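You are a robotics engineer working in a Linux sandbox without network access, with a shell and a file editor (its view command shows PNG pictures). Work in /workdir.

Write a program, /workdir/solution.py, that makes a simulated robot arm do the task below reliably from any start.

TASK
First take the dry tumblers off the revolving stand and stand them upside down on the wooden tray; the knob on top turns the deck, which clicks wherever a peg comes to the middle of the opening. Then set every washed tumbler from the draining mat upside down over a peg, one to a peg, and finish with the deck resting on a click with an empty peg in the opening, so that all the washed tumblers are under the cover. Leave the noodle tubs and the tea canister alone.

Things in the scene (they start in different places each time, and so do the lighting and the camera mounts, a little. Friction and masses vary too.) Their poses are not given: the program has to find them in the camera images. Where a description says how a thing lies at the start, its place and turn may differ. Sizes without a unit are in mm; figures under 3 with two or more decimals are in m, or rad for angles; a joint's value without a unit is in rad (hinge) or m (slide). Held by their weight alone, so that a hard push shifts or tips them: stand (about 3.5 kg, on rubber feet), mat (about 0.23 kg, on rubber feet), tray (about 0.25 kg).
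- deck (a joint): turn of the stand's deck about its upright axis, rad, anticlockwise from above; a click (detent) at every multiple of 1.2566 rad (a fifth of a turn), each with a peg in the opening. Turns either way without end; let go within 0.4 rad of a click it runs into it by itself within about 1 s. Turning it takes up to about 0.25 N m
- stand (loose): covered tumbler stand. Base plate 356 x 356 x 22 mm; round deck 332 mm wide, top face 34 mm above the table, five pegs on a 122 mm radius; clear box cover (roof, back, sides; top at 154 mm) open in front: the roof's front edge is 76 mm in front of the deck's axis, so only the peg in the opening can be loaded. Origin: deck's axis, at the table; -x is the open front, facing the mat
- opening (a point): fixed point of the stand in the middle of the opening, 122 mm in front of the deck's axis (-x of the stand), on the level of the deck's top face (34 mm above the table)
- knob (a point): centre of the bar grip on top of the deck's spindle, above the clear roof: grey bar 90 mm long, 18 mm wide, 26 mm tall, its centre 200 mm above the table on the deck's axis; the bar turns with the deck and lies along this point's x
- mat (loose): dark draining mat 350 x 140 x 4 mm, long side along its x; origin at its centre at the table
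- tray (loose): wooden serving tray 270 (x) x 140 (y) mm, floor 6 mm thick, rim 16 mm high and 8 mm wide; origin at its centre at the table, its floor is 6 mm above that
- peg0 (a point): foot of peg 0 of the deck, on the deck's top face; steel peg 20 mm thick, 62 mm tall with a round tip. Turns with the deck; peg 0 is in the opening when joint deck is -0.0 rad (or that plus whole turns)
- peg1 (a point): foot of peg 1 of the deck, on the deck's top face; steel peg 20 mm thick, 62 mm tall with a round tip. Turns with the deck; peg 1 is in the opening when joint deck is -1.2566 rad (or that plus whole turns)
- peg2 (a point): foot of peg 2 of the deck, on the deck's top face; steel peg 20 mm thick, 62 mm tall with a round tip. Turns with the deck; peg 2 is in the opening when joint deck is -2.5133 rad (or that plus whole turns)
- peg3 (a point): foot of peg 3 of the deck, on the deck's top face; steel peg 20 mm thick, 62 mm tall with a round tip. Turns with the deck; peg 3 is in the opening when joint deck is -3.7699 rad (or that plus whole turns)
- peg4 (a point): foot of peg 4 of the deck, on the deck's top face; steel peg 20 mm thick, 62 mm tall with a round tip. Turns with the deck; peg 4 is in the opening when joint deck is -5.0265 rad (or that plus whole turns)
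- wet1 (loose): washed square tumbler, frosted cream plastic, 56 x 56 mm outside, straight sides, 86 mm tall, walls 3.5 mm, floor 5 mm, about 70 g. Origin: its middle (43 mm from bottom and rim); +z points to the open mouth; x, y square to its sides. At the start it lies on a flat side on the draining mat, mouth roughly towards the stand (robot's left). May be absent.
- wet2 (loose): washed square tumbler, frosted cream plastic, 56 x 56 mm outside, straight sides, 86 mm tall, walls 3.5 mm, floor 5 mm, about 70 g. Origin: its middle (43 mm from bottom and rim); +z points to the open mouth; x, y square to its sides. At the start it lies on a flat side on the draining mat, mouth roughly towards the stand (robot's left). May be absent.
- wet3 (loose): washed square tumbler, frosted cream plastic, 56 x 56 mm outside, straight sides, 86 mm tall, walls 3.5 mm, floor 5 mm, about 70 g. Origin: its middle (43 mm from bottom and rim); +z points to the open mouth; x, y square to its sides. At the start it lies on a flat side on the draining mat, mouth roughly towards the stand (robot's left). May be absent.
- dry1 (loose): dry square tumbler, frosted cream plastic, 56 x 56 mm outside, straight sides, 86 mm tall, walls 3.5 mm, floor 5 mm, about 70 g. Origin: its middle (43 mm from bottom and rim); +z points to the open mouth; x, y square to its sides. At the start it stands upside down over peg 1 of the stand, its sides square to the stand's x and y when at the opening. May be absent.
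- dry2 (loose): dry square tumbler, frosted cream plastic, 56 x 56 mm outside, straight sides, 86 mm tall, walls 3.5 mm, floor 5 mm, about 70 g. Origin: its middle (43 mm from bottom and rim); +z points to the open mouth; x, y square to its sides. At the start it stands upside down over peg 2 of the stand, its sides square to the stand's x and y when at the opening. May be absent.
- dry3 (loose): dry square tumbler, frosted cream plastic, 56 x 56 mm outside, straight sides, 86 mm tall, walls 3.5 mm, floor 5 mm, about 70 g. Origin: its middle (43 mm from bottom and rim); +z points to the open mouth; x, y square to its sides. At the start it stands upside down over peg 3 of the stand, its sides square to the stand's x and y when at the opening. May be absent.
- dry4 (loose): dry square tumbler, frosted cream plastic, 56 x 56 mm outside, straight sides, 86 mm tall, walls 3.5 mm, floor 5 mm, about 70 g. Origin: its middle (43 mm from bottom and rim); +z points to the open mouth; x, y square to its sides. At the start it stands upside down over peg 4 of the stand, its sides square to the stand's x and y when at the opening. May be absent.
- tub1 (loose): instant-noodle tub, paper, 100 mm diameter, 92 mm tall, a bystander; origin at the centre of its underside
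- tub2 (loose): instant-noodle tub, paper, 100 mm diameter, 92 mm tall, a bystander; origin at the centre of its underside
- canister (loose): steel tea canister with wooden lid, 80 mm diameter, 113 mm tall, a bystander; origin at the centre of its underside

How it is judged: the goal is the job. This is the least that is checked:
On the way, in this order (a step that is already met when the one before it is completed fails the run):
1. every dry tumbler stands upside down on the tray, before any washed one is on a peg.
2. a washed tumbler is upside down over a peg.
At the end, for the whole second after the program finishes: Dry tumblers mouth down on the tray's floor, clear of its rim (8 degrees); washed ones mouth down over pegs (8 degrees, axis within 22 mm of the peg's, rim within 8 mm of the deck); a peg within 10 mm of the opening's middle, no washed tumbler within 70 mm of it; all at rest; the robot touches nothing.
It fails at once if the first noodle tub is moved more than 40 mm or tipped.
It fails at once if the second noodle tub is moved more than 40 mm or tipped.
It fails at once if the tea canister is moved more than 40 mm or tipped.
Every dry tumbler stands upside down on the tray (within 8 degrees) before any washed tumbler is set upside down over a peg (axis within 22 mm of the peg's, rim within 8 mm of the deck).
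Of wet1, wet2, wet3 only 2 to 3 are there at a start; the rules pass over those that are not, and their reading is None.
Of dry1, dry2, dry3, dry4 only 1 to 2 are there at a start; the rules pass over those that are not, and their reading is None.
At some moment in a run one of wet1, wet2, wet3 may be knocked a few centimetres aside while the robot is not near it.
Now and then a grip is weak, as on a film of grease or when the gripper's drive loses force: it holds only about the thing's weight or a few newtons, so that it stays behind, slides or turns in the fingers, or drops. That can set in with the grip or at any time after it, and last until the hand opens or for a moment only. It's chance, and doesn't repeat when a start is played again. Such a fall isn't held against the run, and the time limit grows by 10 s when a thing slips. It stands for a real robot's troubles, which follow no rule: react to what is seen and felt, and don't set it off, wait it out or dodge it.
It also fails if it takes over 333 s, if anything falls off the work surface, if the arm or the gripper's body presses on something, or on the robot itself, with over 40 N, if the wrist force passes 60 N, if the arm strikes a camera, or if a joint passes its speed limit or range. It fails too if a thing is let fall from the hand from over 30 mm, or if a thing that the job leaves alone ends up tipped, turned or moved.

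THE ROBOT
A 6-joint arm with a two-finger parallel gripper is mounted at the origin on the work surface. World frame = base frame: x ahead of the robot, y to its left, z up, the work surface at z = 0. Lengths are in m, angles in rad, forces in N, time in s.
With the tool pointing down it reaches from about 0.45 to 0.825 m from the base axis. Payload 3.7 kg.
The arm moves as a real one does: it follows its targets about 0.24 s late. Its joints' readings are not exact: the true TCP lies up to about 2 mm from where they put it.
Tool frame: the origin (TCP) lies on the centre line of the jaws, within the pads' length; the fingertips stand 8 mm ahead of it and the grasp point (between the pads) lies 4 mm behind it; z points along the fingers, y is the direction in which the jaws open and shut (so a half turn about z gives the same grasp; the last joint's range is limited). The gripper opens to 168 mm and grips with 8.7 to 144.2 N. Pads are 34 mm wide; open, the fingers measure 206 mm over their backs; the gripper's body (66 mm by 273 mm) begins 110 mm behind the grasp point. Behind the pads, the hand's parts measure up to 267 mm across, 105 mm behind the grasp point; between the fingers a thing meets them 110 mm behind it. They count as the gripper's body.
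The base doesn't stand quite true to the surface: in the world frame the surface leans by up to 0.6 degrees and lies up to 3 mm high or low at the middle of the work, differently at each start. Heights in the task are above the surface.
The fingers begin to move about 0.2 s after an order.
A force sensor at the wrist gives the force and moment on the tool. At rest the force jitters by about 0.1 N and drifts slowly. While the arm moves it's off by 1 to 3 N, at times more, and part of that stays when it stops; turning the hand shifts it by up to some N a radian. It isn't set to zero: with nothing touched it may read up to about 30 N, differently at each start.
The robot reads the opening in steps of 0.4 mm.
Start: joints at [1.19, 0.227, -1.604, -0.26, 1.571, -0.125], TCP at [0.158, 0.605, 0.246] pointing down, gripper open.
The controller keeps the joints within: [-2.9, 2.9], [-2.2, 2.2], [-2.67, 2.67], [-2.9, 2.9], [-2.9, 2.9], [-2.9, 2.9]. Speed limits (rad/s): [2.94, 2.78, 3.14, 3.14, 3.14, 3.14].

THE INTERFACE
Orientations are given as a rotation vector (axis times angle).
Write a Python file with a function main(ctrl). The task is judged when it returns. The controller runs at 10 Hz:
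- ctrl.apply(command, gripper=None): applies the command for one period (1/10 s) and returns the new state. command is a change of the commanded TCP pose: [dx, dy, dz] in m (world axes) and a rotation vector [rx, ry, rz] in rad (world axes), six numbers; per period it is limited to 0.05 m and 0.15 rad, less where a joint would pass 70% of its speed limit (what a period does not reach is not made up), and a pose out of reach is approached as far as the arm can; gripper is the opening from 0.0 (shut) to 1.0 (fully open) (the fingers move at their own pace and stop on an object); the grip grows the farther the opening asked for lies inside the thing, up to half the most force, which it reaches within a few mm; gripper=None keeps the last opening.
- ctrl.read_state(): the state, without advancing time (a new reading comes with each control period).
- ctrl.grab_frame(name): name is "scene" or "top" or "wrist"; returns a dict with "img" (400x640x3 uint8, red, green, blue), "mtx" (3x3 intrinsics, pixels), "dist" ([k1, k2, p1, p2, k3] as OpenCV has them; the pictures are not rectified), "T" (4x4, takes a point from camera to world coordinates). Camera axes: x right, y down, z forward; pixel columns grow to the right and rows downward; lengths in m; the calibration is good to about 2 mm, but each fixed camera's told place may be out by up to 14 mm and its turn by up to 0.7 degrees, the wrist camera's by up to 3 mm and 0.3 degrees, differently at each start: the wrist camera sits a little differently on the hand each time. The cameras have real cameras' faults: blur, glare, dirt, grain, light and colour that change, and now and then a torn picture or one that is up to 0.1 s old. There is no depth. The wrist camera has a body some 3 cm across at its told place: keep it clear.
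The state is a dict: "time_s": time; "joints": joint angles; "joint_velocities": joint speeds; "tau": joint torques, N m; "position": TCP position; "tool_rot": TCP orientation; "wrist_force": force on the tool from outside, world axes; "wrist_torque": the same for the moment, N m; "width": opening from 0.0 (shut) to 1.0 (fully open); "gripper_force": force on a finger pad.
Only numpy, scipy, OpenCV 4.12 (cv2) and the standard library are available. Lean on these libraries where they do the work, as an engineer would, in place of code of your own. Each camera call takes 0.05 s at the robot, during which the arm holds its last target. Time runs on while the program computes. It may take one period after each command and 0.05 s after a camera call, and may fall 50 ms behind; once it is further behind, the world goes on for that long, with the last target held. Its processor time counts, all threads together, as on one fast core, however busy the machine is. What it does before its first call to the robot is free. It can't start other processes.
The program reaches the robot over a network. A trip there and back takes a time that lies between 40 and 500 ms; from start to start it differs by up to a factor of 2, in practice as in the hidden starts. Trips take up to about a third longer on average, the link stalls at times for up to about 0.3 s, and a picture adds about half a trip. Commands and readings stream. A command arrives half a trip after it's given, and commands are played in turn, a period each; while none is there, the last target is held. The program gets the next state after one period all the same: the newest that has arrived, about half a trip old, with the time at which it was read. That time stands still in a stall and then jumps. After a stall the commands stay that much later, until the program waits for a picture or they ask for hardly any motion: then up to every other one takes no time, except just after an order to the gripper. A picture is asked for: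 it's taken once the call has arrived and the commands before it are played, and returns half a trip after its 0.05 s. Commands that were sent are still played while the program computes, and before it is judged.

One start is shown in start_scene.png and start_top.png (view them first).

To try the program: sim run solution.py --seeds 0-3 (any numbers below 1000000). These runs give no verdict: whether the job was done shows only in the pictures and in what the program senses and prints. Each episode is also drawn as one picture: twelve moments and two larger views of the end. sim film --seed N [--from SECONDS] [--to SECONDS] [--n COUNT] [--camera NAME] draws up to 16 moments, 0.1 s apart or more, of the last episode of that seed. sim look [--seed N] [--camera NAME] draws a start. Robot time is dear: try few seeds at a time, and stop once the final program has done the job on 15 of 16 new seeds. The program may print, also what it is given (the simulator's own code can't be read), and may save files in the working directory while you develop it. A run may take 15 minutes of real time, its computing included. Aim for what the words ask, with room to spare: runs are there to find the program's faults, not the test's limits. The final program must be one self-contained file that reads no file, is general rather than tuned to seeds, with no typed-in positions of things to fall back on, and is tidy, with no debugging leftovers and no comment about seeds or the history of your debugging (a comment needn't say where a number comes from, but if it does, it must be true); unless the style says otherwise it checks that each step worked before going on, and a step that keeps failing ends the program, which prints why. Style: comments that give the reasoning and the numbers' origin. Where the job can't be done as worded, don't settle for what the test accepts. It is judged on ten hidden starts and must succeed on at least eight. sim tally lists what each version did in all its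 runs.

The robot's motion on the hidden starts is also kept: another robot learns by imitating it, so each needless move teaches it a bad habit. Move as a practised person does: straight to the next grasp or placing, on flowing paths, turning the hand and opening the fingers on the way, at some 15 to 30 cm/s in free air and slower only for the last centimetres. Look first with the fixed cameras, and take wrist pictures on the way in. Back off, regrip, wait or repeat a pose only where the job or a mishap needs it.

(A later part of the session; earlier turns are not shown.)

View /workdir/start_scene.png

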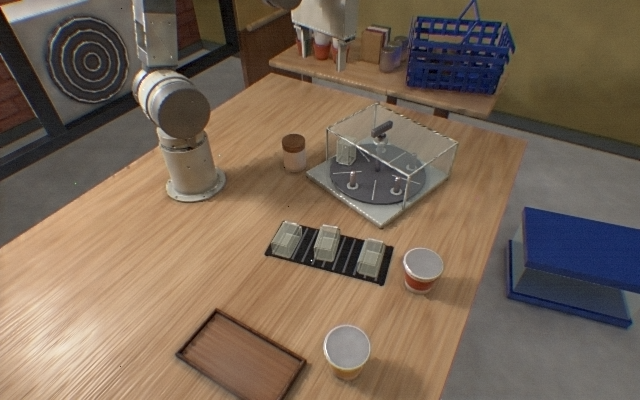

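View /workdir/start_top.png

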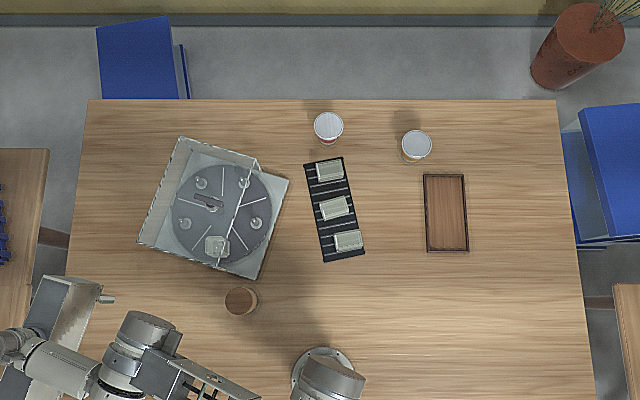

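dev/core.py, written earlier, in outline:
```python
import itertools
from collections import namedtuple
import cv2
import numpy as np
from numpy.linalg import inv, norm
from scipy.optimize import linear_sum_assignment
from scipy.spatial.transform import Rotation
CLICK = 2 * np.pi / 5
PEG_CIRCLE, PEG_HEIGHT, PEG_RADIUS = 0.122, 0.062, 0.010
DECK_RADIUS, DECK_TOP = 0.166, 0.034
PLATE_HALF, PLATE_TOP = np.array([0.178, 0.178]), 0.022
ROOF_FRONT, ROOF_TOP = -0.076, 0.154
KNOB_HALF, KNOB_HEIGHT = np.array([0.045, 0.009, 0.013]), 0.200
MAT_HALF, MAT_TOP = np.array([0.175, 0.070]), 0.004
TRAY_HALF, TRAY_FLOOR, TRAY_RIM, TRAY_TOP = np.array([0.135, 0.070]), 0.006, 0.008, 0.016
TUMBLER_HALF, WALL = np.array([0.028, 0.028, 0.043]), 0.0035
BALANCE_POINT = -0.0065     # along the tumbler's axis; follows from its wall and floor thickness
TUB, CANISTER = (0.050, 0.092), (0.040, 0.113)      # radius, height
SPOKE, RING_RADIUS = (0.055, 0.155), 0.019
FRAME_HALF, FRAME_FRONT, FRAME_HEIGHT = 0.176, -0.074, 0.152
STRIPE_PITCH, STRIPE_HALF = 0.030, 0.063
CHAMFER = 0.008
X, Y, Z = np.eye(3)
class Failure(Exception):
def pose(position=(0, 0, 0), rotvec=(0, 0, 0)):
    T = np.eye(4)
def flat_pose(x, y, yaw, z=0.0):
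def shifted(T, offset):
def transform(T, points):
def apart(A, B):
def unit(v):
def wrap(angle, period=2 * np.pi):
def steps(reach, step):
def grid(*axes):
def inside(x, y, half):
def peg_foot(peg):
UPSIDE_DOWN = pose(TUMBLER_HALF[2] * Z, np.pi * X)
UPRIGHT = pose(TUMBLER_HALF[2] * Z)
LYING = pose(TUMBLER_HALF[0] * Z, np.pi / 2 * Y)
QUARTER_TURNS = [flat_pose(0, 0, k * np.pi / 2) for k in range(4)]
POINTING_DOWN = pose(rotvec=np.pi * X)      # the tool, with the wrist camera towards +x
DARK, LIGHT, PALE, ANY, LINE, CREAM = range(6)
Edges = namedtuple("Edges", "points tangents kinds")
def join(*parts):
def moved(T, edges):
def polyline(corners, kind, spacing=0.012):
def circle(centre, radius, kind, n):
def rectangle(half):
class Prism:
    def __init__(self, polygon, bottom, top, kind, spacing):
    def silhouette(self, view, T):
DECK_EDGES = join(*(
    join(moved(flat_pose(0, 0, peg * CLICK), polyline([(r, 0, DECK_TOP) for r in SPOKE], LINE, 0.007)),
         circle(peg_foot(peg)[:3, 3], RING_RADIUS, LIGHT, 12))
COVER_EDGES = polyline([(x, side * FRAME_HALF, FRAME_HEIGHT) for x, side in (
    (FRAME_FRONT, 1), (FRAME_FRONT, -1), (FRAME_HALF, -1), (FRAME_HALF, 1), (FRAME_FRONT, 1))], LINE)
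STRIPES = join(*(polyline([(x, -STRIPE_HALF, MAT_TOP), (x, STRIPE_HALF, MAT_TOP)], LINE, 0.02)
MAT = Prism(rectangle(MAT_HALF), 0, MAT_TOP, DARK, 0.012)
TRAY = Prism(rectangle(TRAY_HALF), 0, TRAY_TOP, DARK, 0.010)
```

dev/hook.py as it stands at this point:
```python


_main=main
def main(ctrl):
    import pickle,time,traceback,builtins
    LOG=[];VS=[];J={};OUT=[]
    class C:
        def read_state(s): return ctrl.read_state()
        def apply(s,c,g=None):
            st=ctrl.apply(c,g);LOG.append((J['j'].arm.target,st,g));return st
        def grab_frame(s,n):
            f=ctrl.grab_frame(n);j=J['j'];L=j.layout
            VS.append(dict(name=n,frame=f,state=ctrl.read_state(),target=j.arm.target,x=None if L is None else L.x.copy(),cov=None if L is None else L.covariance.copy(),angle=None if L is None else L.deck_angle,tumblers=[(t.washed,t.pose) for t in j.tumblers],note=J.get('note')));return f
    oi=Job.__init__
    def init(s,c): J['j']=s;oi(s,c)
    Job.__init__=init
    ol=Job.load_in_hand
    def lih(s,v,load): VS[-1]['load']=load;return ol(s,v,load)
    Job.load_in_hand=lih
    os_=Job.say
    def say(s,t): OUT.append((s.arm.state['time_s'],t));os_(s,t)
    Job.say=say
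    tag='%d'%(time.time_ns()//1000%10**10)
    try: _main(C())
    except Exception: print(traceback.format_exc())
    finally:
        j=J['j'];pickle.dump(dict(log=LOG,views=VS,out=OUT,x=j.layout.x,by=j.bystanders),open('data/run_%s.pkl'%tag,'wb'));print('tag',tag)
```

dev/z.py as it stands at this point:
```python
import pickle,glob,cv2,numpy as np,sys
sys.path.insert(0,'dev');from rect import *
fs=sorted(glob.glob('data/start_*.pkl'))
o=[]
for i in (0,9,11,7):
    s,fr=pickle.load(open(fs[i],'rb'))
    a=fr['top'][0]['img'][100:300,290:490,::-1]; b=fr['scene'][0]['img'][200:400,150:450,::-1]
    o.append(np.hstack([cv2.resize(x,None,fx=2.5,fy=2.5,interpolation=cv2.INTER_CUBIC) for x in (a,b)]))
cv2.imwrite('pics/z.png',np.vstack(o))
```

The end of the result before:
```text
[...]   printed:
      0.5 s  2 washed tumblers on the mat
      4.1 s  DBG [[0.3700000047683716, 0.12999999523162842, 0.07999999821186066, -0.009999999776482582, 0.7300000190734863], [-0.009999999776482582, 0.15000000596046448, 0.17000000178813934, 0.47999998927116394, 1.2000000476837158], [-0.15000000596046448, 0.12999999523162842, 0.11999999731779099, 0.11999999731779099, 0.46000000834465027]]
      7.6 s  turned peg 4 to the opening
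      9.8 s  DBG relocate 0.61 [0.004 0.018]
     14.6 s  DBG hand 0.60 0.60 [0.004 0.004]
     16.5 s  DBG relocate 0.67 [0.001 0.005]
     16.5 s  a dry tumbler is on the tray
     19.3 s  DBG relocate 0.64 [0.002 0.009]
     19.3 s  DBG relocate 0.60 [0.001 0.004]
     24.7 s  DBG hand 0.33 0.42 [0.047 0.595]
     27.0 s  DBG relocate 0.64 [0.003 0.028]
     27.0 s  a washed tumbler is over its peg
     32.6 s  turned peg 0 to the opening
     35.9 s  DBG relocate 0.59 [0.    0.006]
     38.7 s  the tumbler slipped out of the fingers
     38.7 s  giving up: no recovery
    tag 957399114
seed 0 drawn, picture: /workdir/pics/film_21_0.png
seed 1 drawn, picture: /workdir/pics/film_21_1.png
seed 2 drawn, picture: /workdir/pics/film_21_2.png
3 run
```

```bash
cd /workdir; cat > dev/tr.py <<'E'
import pickle,sys,numpy as np
from core import *
np.set_printoptions(precision=4,suppress=True,linewidth=200)
d=pickle.load(open('data/run_%s.pkl'%sys.argv[1],'rb'));a,b=map(float,sys.argv[2:4]);f0=None
for T,s,g in d['log']:
    if a<=s['time_s']<=b:
        if f0 is None:f0=s['wrist_force']
        print('%.2f'%s['time_s'],T[:3,3],s['position'],'q6 %.2f'%s['joints'][5],np.round(s['wrist_force']-f0,1),'tz %.2f'%s['wrist_torque'][2],'w %.1f %.1f'%(s['width']*168,s['gripper_force']),'' if g is None else 'G%.1f'%(g*168))
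E
cat > dev/vw.py <<'E'
import pickle,sys,numpy as np
from core import *
o=[]
for tag in sys.argv[1:]:
    tag,*r=tag.split(':');a,b=map(float,r) if r else (1.5,999)
    d=pickle.load(open('data/run_%s.pkl'%tag,'rb'));V=d['views']
    for i,v in enumerate(V):
        if not a<=v['state']['time_s']<=b: continue
        nx=V[i+1] if i+1<len(V) else dict(v,x=d['x'])
        w=View(v['name'],v['frame']);L=Layout();L.x=nx['x'] if nx['x'] is not None else d['x'];w.camera=L.camera(w)
        im=v['frame']['img'][...,::-1].copy()
        for _,T in nx['tumblers']:
            for u in w.project(transform(T,tumbler_edges(w,T).points)): cv2.circle(im,tuple(np.int32(np.round(u))),0,(0,0,255),-1)
        im=im[:300] if v['name']=='wrist' else im[70:370]
        o.append(cv2.putText(im,'%s %d %.1f'%(tag[-3:],i,v['state']['time_s']),(5,20),0,.6,(255,0,0),2))
while len(o)%3:o.append(o[0]*0)
cv2.imwrite('pics/z.png',np.vstack([np.hstack(o[k:k+3]) for k in range(0,len(o),3)]))
E
python3 dev/tr.py 957427007 4.5 7.2; echo; python3 dev/tr.py 957450150 35.7 38; echo;  python3 dev/tr.py 957399114 36.8 39; python3 dev/vw.py 957427007 957450150 957399114
```

View /workdir/pics/z.png

```text
4.52 [0.5318 0.2862 0.2035] [0.5318 0.2862 0.2067] q6 -0.85 [0. 0. 0.] tz -0.05 w 45.9 0.0 
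4.62 [0.5318 0.2862 0.2035] [0.5319 0.2863 0.2052] q6 -0.85 [-0.1 -0.1  0.4] tz -0.05 w 43.4 0.0 
4.72 [0.5318 0.2862 0.2035] [0.532  0.2864 0.2047] q6 -0.85 [-0.1  0.   0.7] tz -0.06 w 30.4 0.0 
4.82 [0.5318 0.2862 0.2035] [0.5325 0.2859 0.2046] q6 -0.85 [ 9.7 -1.3 -6.8] tz -0.10 w 18.7 5.1 
4.92 [0.5318 0.2862 0.2035] [0.5328 0.2858 0.2045] q6 -0.85 [ 6.7 -3.7  1.4] tz -0.06 w 17.6 56.1 
5.02 [0.532  0.2861 0.2033] [0.5328 0.2858 0.2045] q6 -0.85 [ 6.  -4.1  1.1] tz -0.02 w 17.6 56.2 
5.12 [0.5321 0.2861 0.2033] [0.5328 0.2858 0.2045] q6 -0.83 [ 3.  -4.2  3.2] tz 0.02 w 17.6 56.1 
5.22 [0.5323 0.286  0.2033] [0.5327 0.2859 0.2045] q6 -0.80 [-1.7 -5.4  7.7] tz 0.09 w 17.6 56.0 
5.32 [0.5323 0.2859 0.2034] [0.5326 0.286  0.2044] q6 -0.74 [-9.8 -7.3 10.8] tz 0.20 w 17.6 55.9 
5.42 [0.5323 0.2858 0.2035] [0.5325 0.2861 0.2044] q6 -0.66 [-17.8  -8.4  18. ] tz 0.32 w 17.6 55.8 
5.52 [0.5321 0.2857 0.2037] [0.5323 0.2863 0.2044] q6 -0.55 [-25.5 -10.8  28.5] tz 0.37 w 17.6 55.7 
5.62 [0.5317 0.2855 0.2041] [0.532  0.2866 0.2044] q6 -0.43 [-24.3  -7.5  23.7] tz 0.34 w 17.6 55.7 
5.72 [0.5318 0.2855 0.2041] [0.5317 0.2868 0.2044] q6 -0.31 [-19.3  -5.4  19.4] tz 0.08 w 17.6 55.7 
5.82 [0.5319 0.2857 0.2041] [0.5316 0.287  0.2045] q6 -0.26 [-16.8  -3.   16.5] tz -0.03 w 17.6 55.7 
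5.92 [0.532  0.2858 0.2042] [0.5316 0.2869 0.2044] q6 -0.25 [-15.3  -3.9  16. ] tz -0.13 w 17.6 55.7 
6.01 [0.5321 0.286  0.2043] [0.5316 0.2869 0.2044] q6 -0.29 [-13.2  -4.2  15.1] tz -0.07 w 17.6 55.7 
6.12 [0.5322 0.2862 0.2043] [0.5317 0.2867 0.2045] q6 -0.35 [-9.2 -3.8 12.6] tz -0.00 w 17.6 55.8 
6.21 [0.5323 0.2863 0.2044] [0.5318 0.2866 0.2045] q6 -0.41 [-6.7 -4.2  9.5] tz 0.06 w 17.6 55.8 
6.31 [0.5323 0.2863 0.2044] [0.5319 0.2864 0.2045] q6 -0.47 [-4.2 -3.9  5.4] tz 0.13 w 17.6 55.8 G46.0
6.42 [0.5323 0.2863 0.2044] [0.5319 0.2863 0.2045] q6 -0.51 [-2.4 -3.4  3.1] tz 0.15 w 17.6 55.9 
6.52 [0.5323 0.2863 0.2044] [0.5321 0.2864 0.2045] q6 -0.53 [-0.1 -0.6  0.5] tz -0.06 w 20.5 0.0 
6.62 [0.5323 0.2863 0.2044] [0.5322 0.2864 0.2044] q6 -0.54 [0.1 0.1 0.7] tz -0.05 w 33.5 0.0 
6.72 [0.5323 0.2863 0.2044] [0.5322 0.2865 0.2043] q6 -0.55 [ 0.2 -0.1  0.7] tz -0.05 w 44.1 0.0 
6.82 [0.5323 0.2863 0.2044] [0.5322 0.2864 0.2043] q6 -0.55 [0.3 0.  0.5] tz -0.05 w 45.9 0.0 
6.92 [0.5323 0.2863 0.2077] [0.5323 0.2865 0.2044] q6 -0.55 [-0.1 -0.   0.8] tz -0.05 w 45.9 0.0 
7.02 [0.5323 0.2863 0.2153] [0.5321 0.2864 0.2052] q6 -0.55 [ 0.1 -0.1 -0.2] tz -0.05 w 45.9 0.0 
7.12 [0.5322 0.2862 0.2279] [0.5318 0.2863 0.2093] q6 -0.55 [-0.   0.3 -0.2] tz -0.05 w 45.9 0.0 

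35.72 [ 0.5598 -0.1369  0.054 ] [ 0.56   -0.154   0.0699] q6 0.76 [0. 0. 0.] tz 0.05 w 86.1 0.0 
35.82 [ 0.5602 -0.1278  0.0449] [ 0.5601 -0.1452  0.0618] q6 0.77 [ 0.3  0.3 -1.3] tz 0.06 w 86.1 0.0 
35.90 [ 0.5605 -0.1206  0.0377] [ 0.5604 -0.1378  0.0553] q6 0.78 [-0.3  1.2 -0.2] tz 0.04 w 86.1 0.0 
36.02 [ 0.5607 -0.1154  0.0325] [ 0.5607 -0.128   0.046 ] q6 0.79 [-0.4  0.4 -1.8] tz 0.05 w 86.1 0.0 
36.12 [ 0.5608 -0.1122  0.0293] [ 0.5607 -0.1211  0.0392] q6 0.80 [-0.8  0.6 -1.7] tz 0.04 w 86.1 0.0 
36.22 [ 0.5609 -0.1111  0.0282] [ 0.5607 -0.1162  0.0342] q6 0.81 [-0.1  1.1 -2. ] tz 0.04 w 86.1 0.0 G44.0
36.31 [ 0.5609 -0.1111  0.0282] [ 0.5608 -0.1136  0.0313] q6 0.81 [ 0.3  0.8 -1.8] tz 0.04 w 86.1 0.0 
36.41 [ 0.5609 -0.1111  0.0282] [ 0.5609 -0.1123  0.0298] q6 0.82 [ 0.3  0.4 -1.3] tz 0.04 w 84.4 0.0 
36.52 [ 0.5609 -0.1111  0.0282] [ 0.5611 -0.1118  0.0292] q6 0.82 [ 0.1  0.4 -1.4] tz 0.05 w 70.2 0.0 
36.62 [ 0.5609 -0.1111  0.0282] [ 0.5611 -0.1116  0.029 ] q6 0.82 [-1.9  0.9  5.3] tz 0.50 w 56.1 71.6 
36.71 [ 0.5609 -0.1111  0.0282] [ 0.5612 -0.1116  0.0289] q6 0.82 [-3.7 -0.9  5.5] tz 0.74 w 56.1 71.4 
36.82 [ 0.5609 -0.1111  0.0282] [ 0.5612 -0.1115  0.0289] q6 0.82 [ 0.   0.  -1.8] tz 0.04 w 55.8 22.8 
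36.92 [ 0.5609 -0.1111  0.0315] [ 0.5611 -0.1112  0.0287] q6 0.82 [-0.1 -0.2 -0.8] tz 0.01 w 56.1 3.9 
37.01 [ 0.5609 -0.1111  0.0392] [ 0.5606 -0.1107  0.029 ] q6 0.82 [ 0.4  0.  -1.6] tz -0.02 w 56.1 3.8 
37.11 [ 0.5609 -0.1111  0.0524] [ 0.5595 -0.1099  0.0324] q6 0.82 [ 0.   1.1 -3.3] tz 0.02 w 56.1 3.8 
37.22 [ 0.561  -0.1095  0.0709] [ 0.5599 -0.11    0.0421] q6 0.82 [-0.2  0.1 -2.7] tz 0.09 w 56.1 3.8 
37.31 [ 0.5616 -0.1036  0.0905] [ 0.5605 -0.11    0.0548] q6 0.81 [-0.2  0.8 -2.6] tz 0.09 w 56.1 3.8 
37.42 [ 0.5625 -0.0953  0.1099] [ 0.5613 -0.1076  0.0731] q6 0.77 [ 0.3  1.  -0.3] tz 0.10 w 55.4 3.5 
37.52 [ 0.5635 -0.0858  0.1291] [ 0.5623 -0.1022  0.0918] q6 0.71 [ 0.8 -0.1 -0.6] tz 0.02 w 45.5 0.0 

36.82 [ 0.568  -0.0666  0.0519] [ 0.5675 -0.0826  0.0689] q6 0.82 [0. 0. 0.] tz 0.03 w 86.1 0.0 
36.92 [ 0.5685 -0.0578  0.0431] [ 0.5679 -0.074   0.0604] q6 0.83 [-0.9 -0.8 -0.2] tz 0.02 w 86.1 0.0 
37.02 [ 0.5689 -0.0511  0.0364] [ 0.5683 -0.0653  0.0517] q6 0.84 [-0.5  0.1 -0.2] tz 0.02 w 86.1 0.0 
37.12 [ 0.5692 -0.0464  0.0317] [ 0.5684 -0.0573  0.0438] q6 0.86 [ 0.2  0.2 -0.6] tz 0.03 w 86.1 0.0 
37.22 [ 0.5693 -0.0438  0.0291] [ 0.5685 -0.0508  0.0374] q6 0.87 [-0.8  0.2 -1.6] tz 0.03 w 86.1 0.0 
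37.31 [ 0.5694 -0.0432  0.0284] [ 0.5687 -0.0469  0.0335] q6 0.87 [-0.3  0.3 -0.9] tz 0.02 w 86.1 0.0 G44.0
37.42 [ 0.5694 -0.0432  0.0284] [ 0.5691 -0.0445  0.0311] q6 0.88 [-1.   0.2 -0.8] tz 0.03 w 86.1 0.0 
37.52 [ 0.5694 -0.0432  0.0284] [ 0.5695 -0.0437  0.0303] q6 0.88 [-0.7 -0.  -0.3] tz 0.04 w 83.3 0.0 
37.59 [ 0.5694 -0.0432  0.0284] [ 0.5697 -0.0435  0.0301] q6 0.88 [-0.6 -0.5 -0.2] tz 0.02 w 74.1 0.0 
37.59 [ 0.5694 -0.0432  0.0284] [ 0.5697 -0.0435  0.0301] q6 0.88 [-0.6 -0.5 -0.2] tz 0.02 w 74.1 0.0 
37.81 [ 0.5694 -0.0432  0.0284] [ 0.5699 -0.0432  0.0299] q6 0.88 [-4.2 -2.2  6.2] tz 0.72 w 55.8 71.6 
37.92 [ 0.5694 -0.0432  0.0284] [ 0.5699 -0.0432  0.0298] q6 0.88 [-0.6 -0.7 -0.5] tz 0.02 w 55.8 22.8 
38.02 [ 0.5694 -0.0432  0.0284] [ 0.5697 -0.0429  0.0295] q6 0.88 [-0.1 -0.7  0.2] tz -0.06 w 56.1 4.9 
38.12 [ 0.5694 -0.0432  0.0317] [ 0.5697 -0.0428  0.0295] q6 0.88 [-0.2 -0.6 -0.4] tz -0.04 w 56.1 4.8 
38.22 [ 0.5694 -0.0432  0.0394] [ 0.5694 -0.0427  0.0295] q6 0.88 [-0.4 -0.7 -1.1] tz -0.02 w 56.1 4.8 
38.32 [ 0.5694 -0.0432  0.0532] [ 0.5683 -0.0419  0.0316] q6 0.88 [-1.2 -0.3 -1.6] tz -0.00 w 56.1 4.8 
38.42 [ 0.5687 -0.0411  0.0707] [ 0.5679 -0.0416  0.0384] q6 0.88 [-0.7 -0.4 -2.8] tz 0.07 w 56.1 4.8 
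38.52 [ 0.5659 -0.0332  0.083 ] [ 0.5686 -0.0419  0.0508] q6 0.87 [-0.8 -0.5 -2.6] tz 0.03 w 56.1 4.8 
38.62 [ 0.5624 -0.0229  0.0905] [ 0.5696 -0.0405  0.066 ] q6 0.84 [ 0.6 -1.3 -0.4] tz -0.03 w 55.8 4.8 
38.72 [ 0.5585 -0.0118  0.0952] [ 0.5687 -0.0352  0.0794] q6 0.78 [-1.8 -0.9 -0.1] tz -0.01 w 48.4 0.0
```

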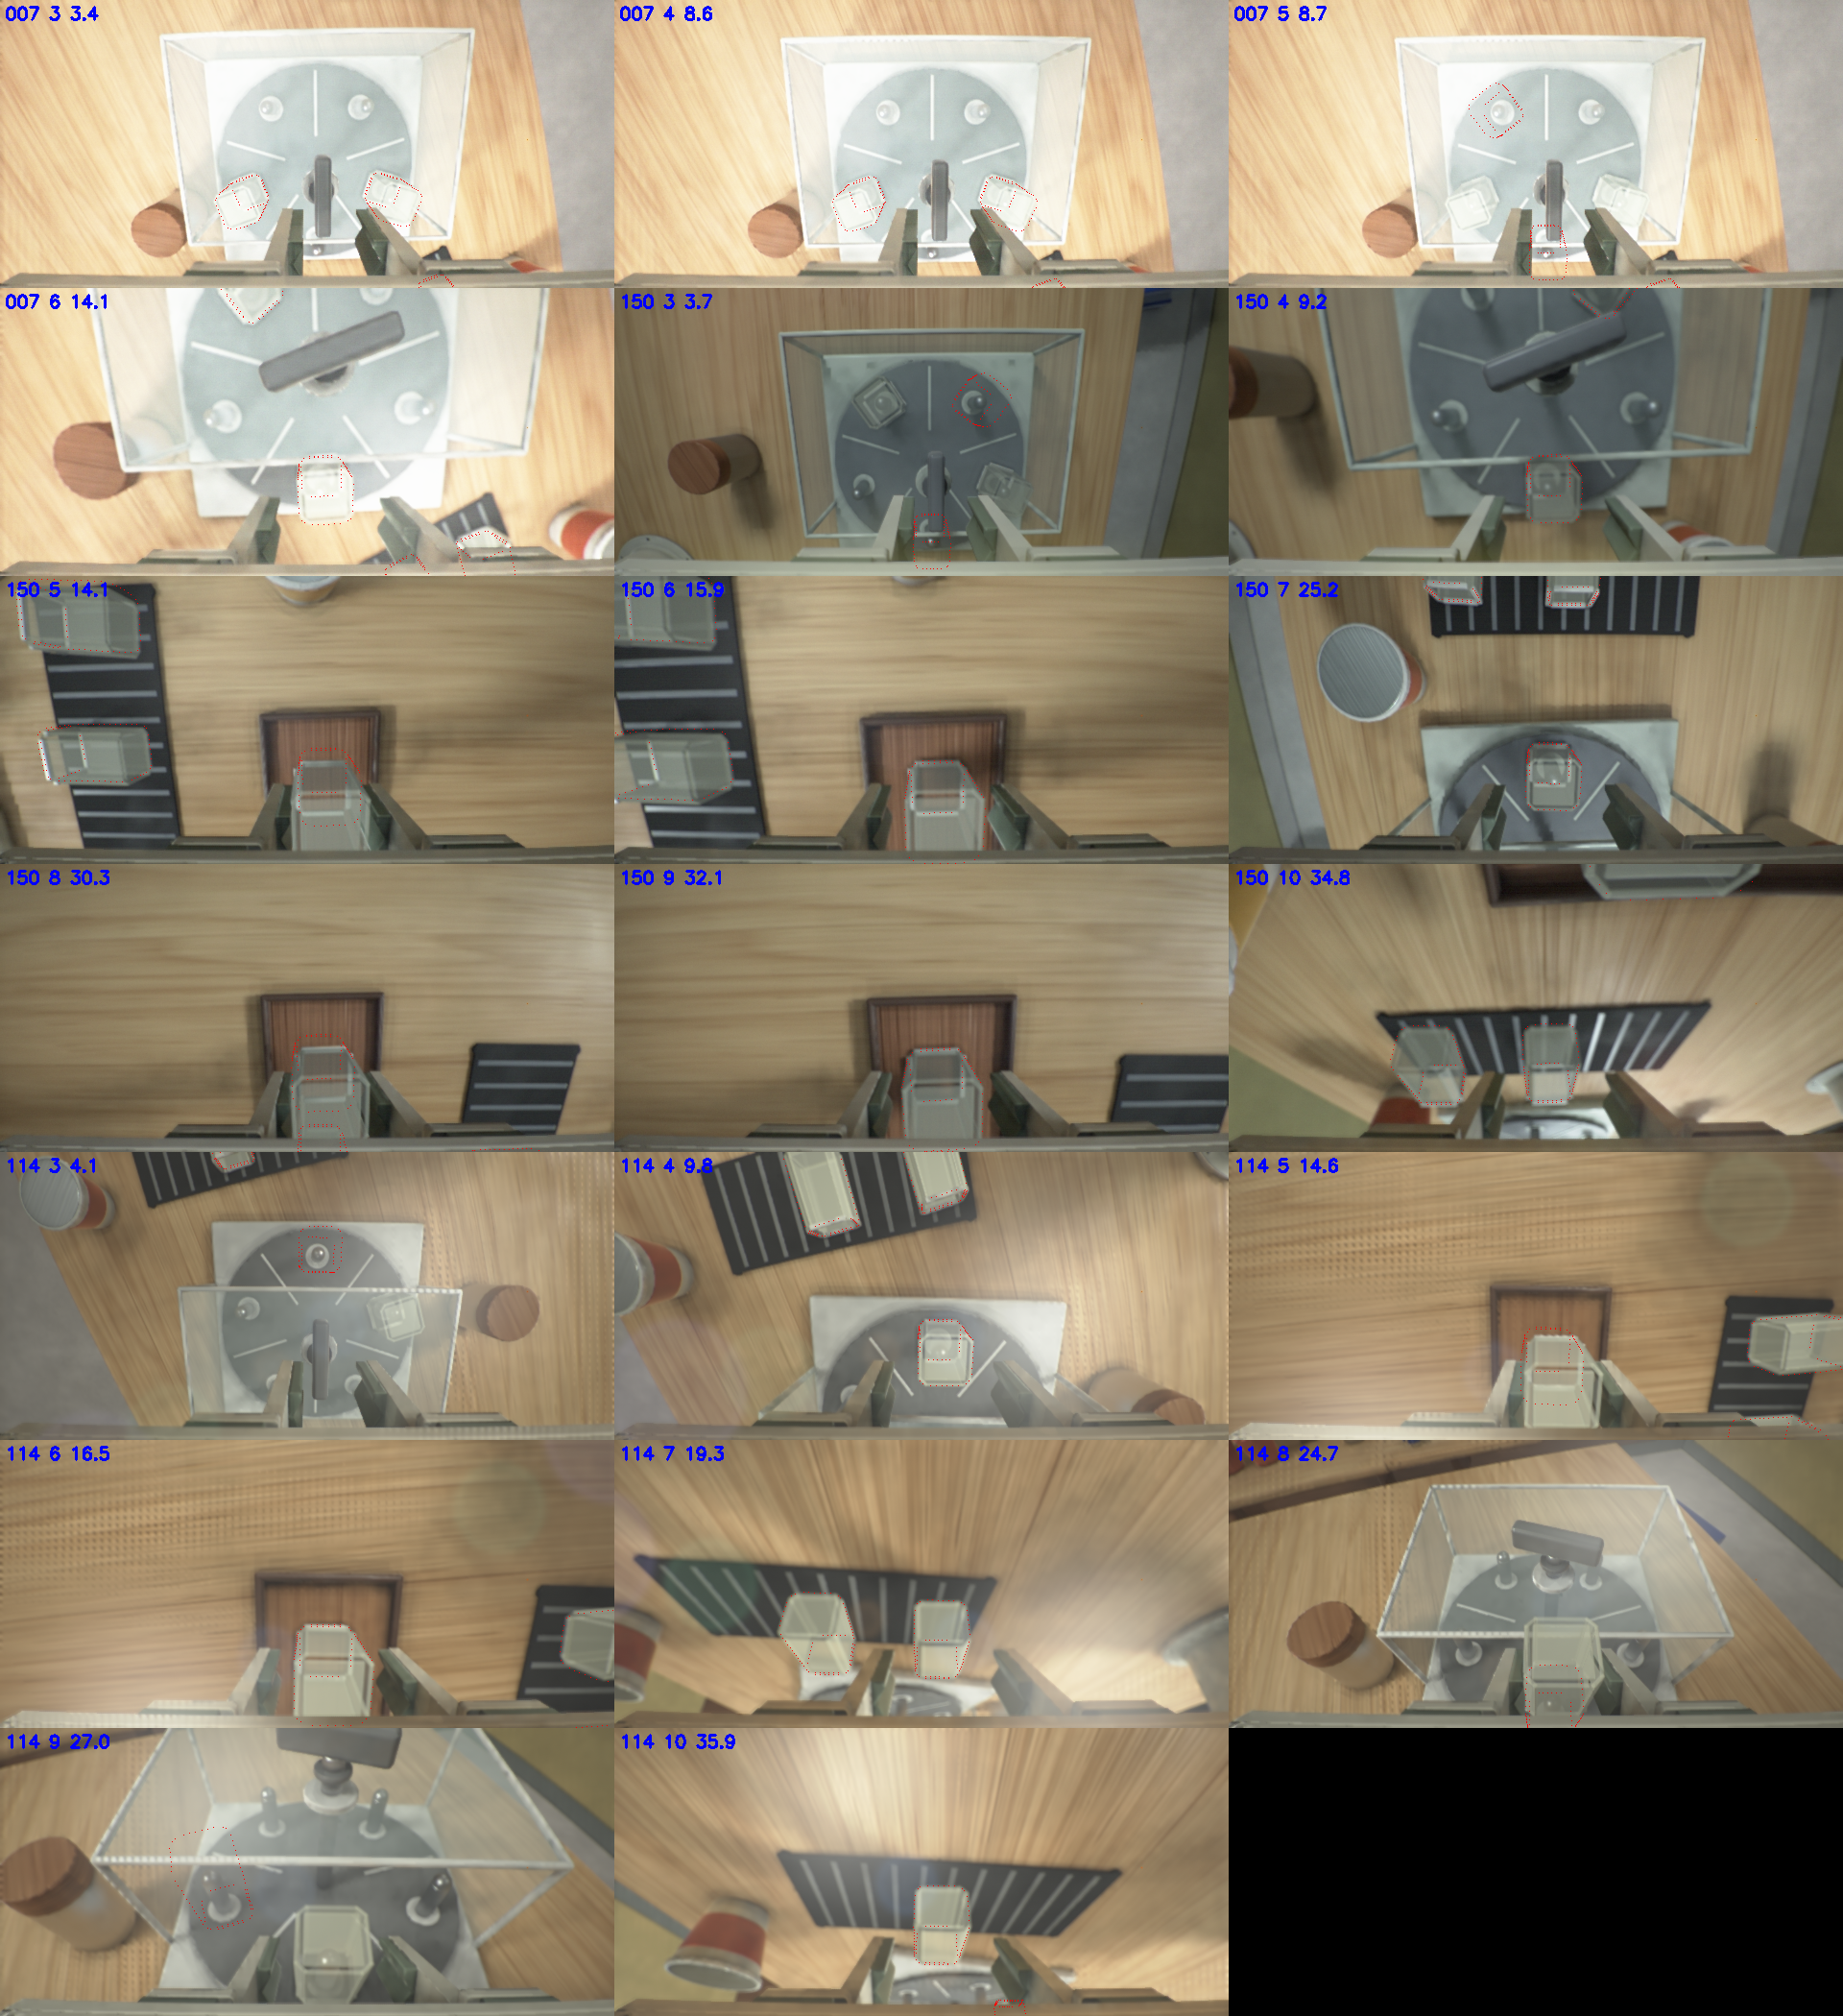

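```bash
cd /workdir; cat > dev/z.py <<'E'
import pickle,cv2,numpy as np
o=[]
for tag,i in (('957399114',8),('957399114',9),('957399114',5),('957450150',5),('957450150',10),('957399114',7),('957427007',6),('957450150',4)):
    im=pickle.load(open('data/run_%s.pkl'%tag,'rb'))['views'][i]['frame']['img'][150:290,280:420,::-1]
    o.append(cv2.resize(cv2.normalize(im,None,0,255,cv2.NORM_MINMAX),None,fx=3.4,fy=3.4,interpolation=cv2.INTER_CUBIC))
cv2.imwrite('pics/z.png',np.vstack([np.hstack(o[:4]),np.hstack(o[4:])]))
E
python3 dev/z.py
```

View /workdir/pics/z.png

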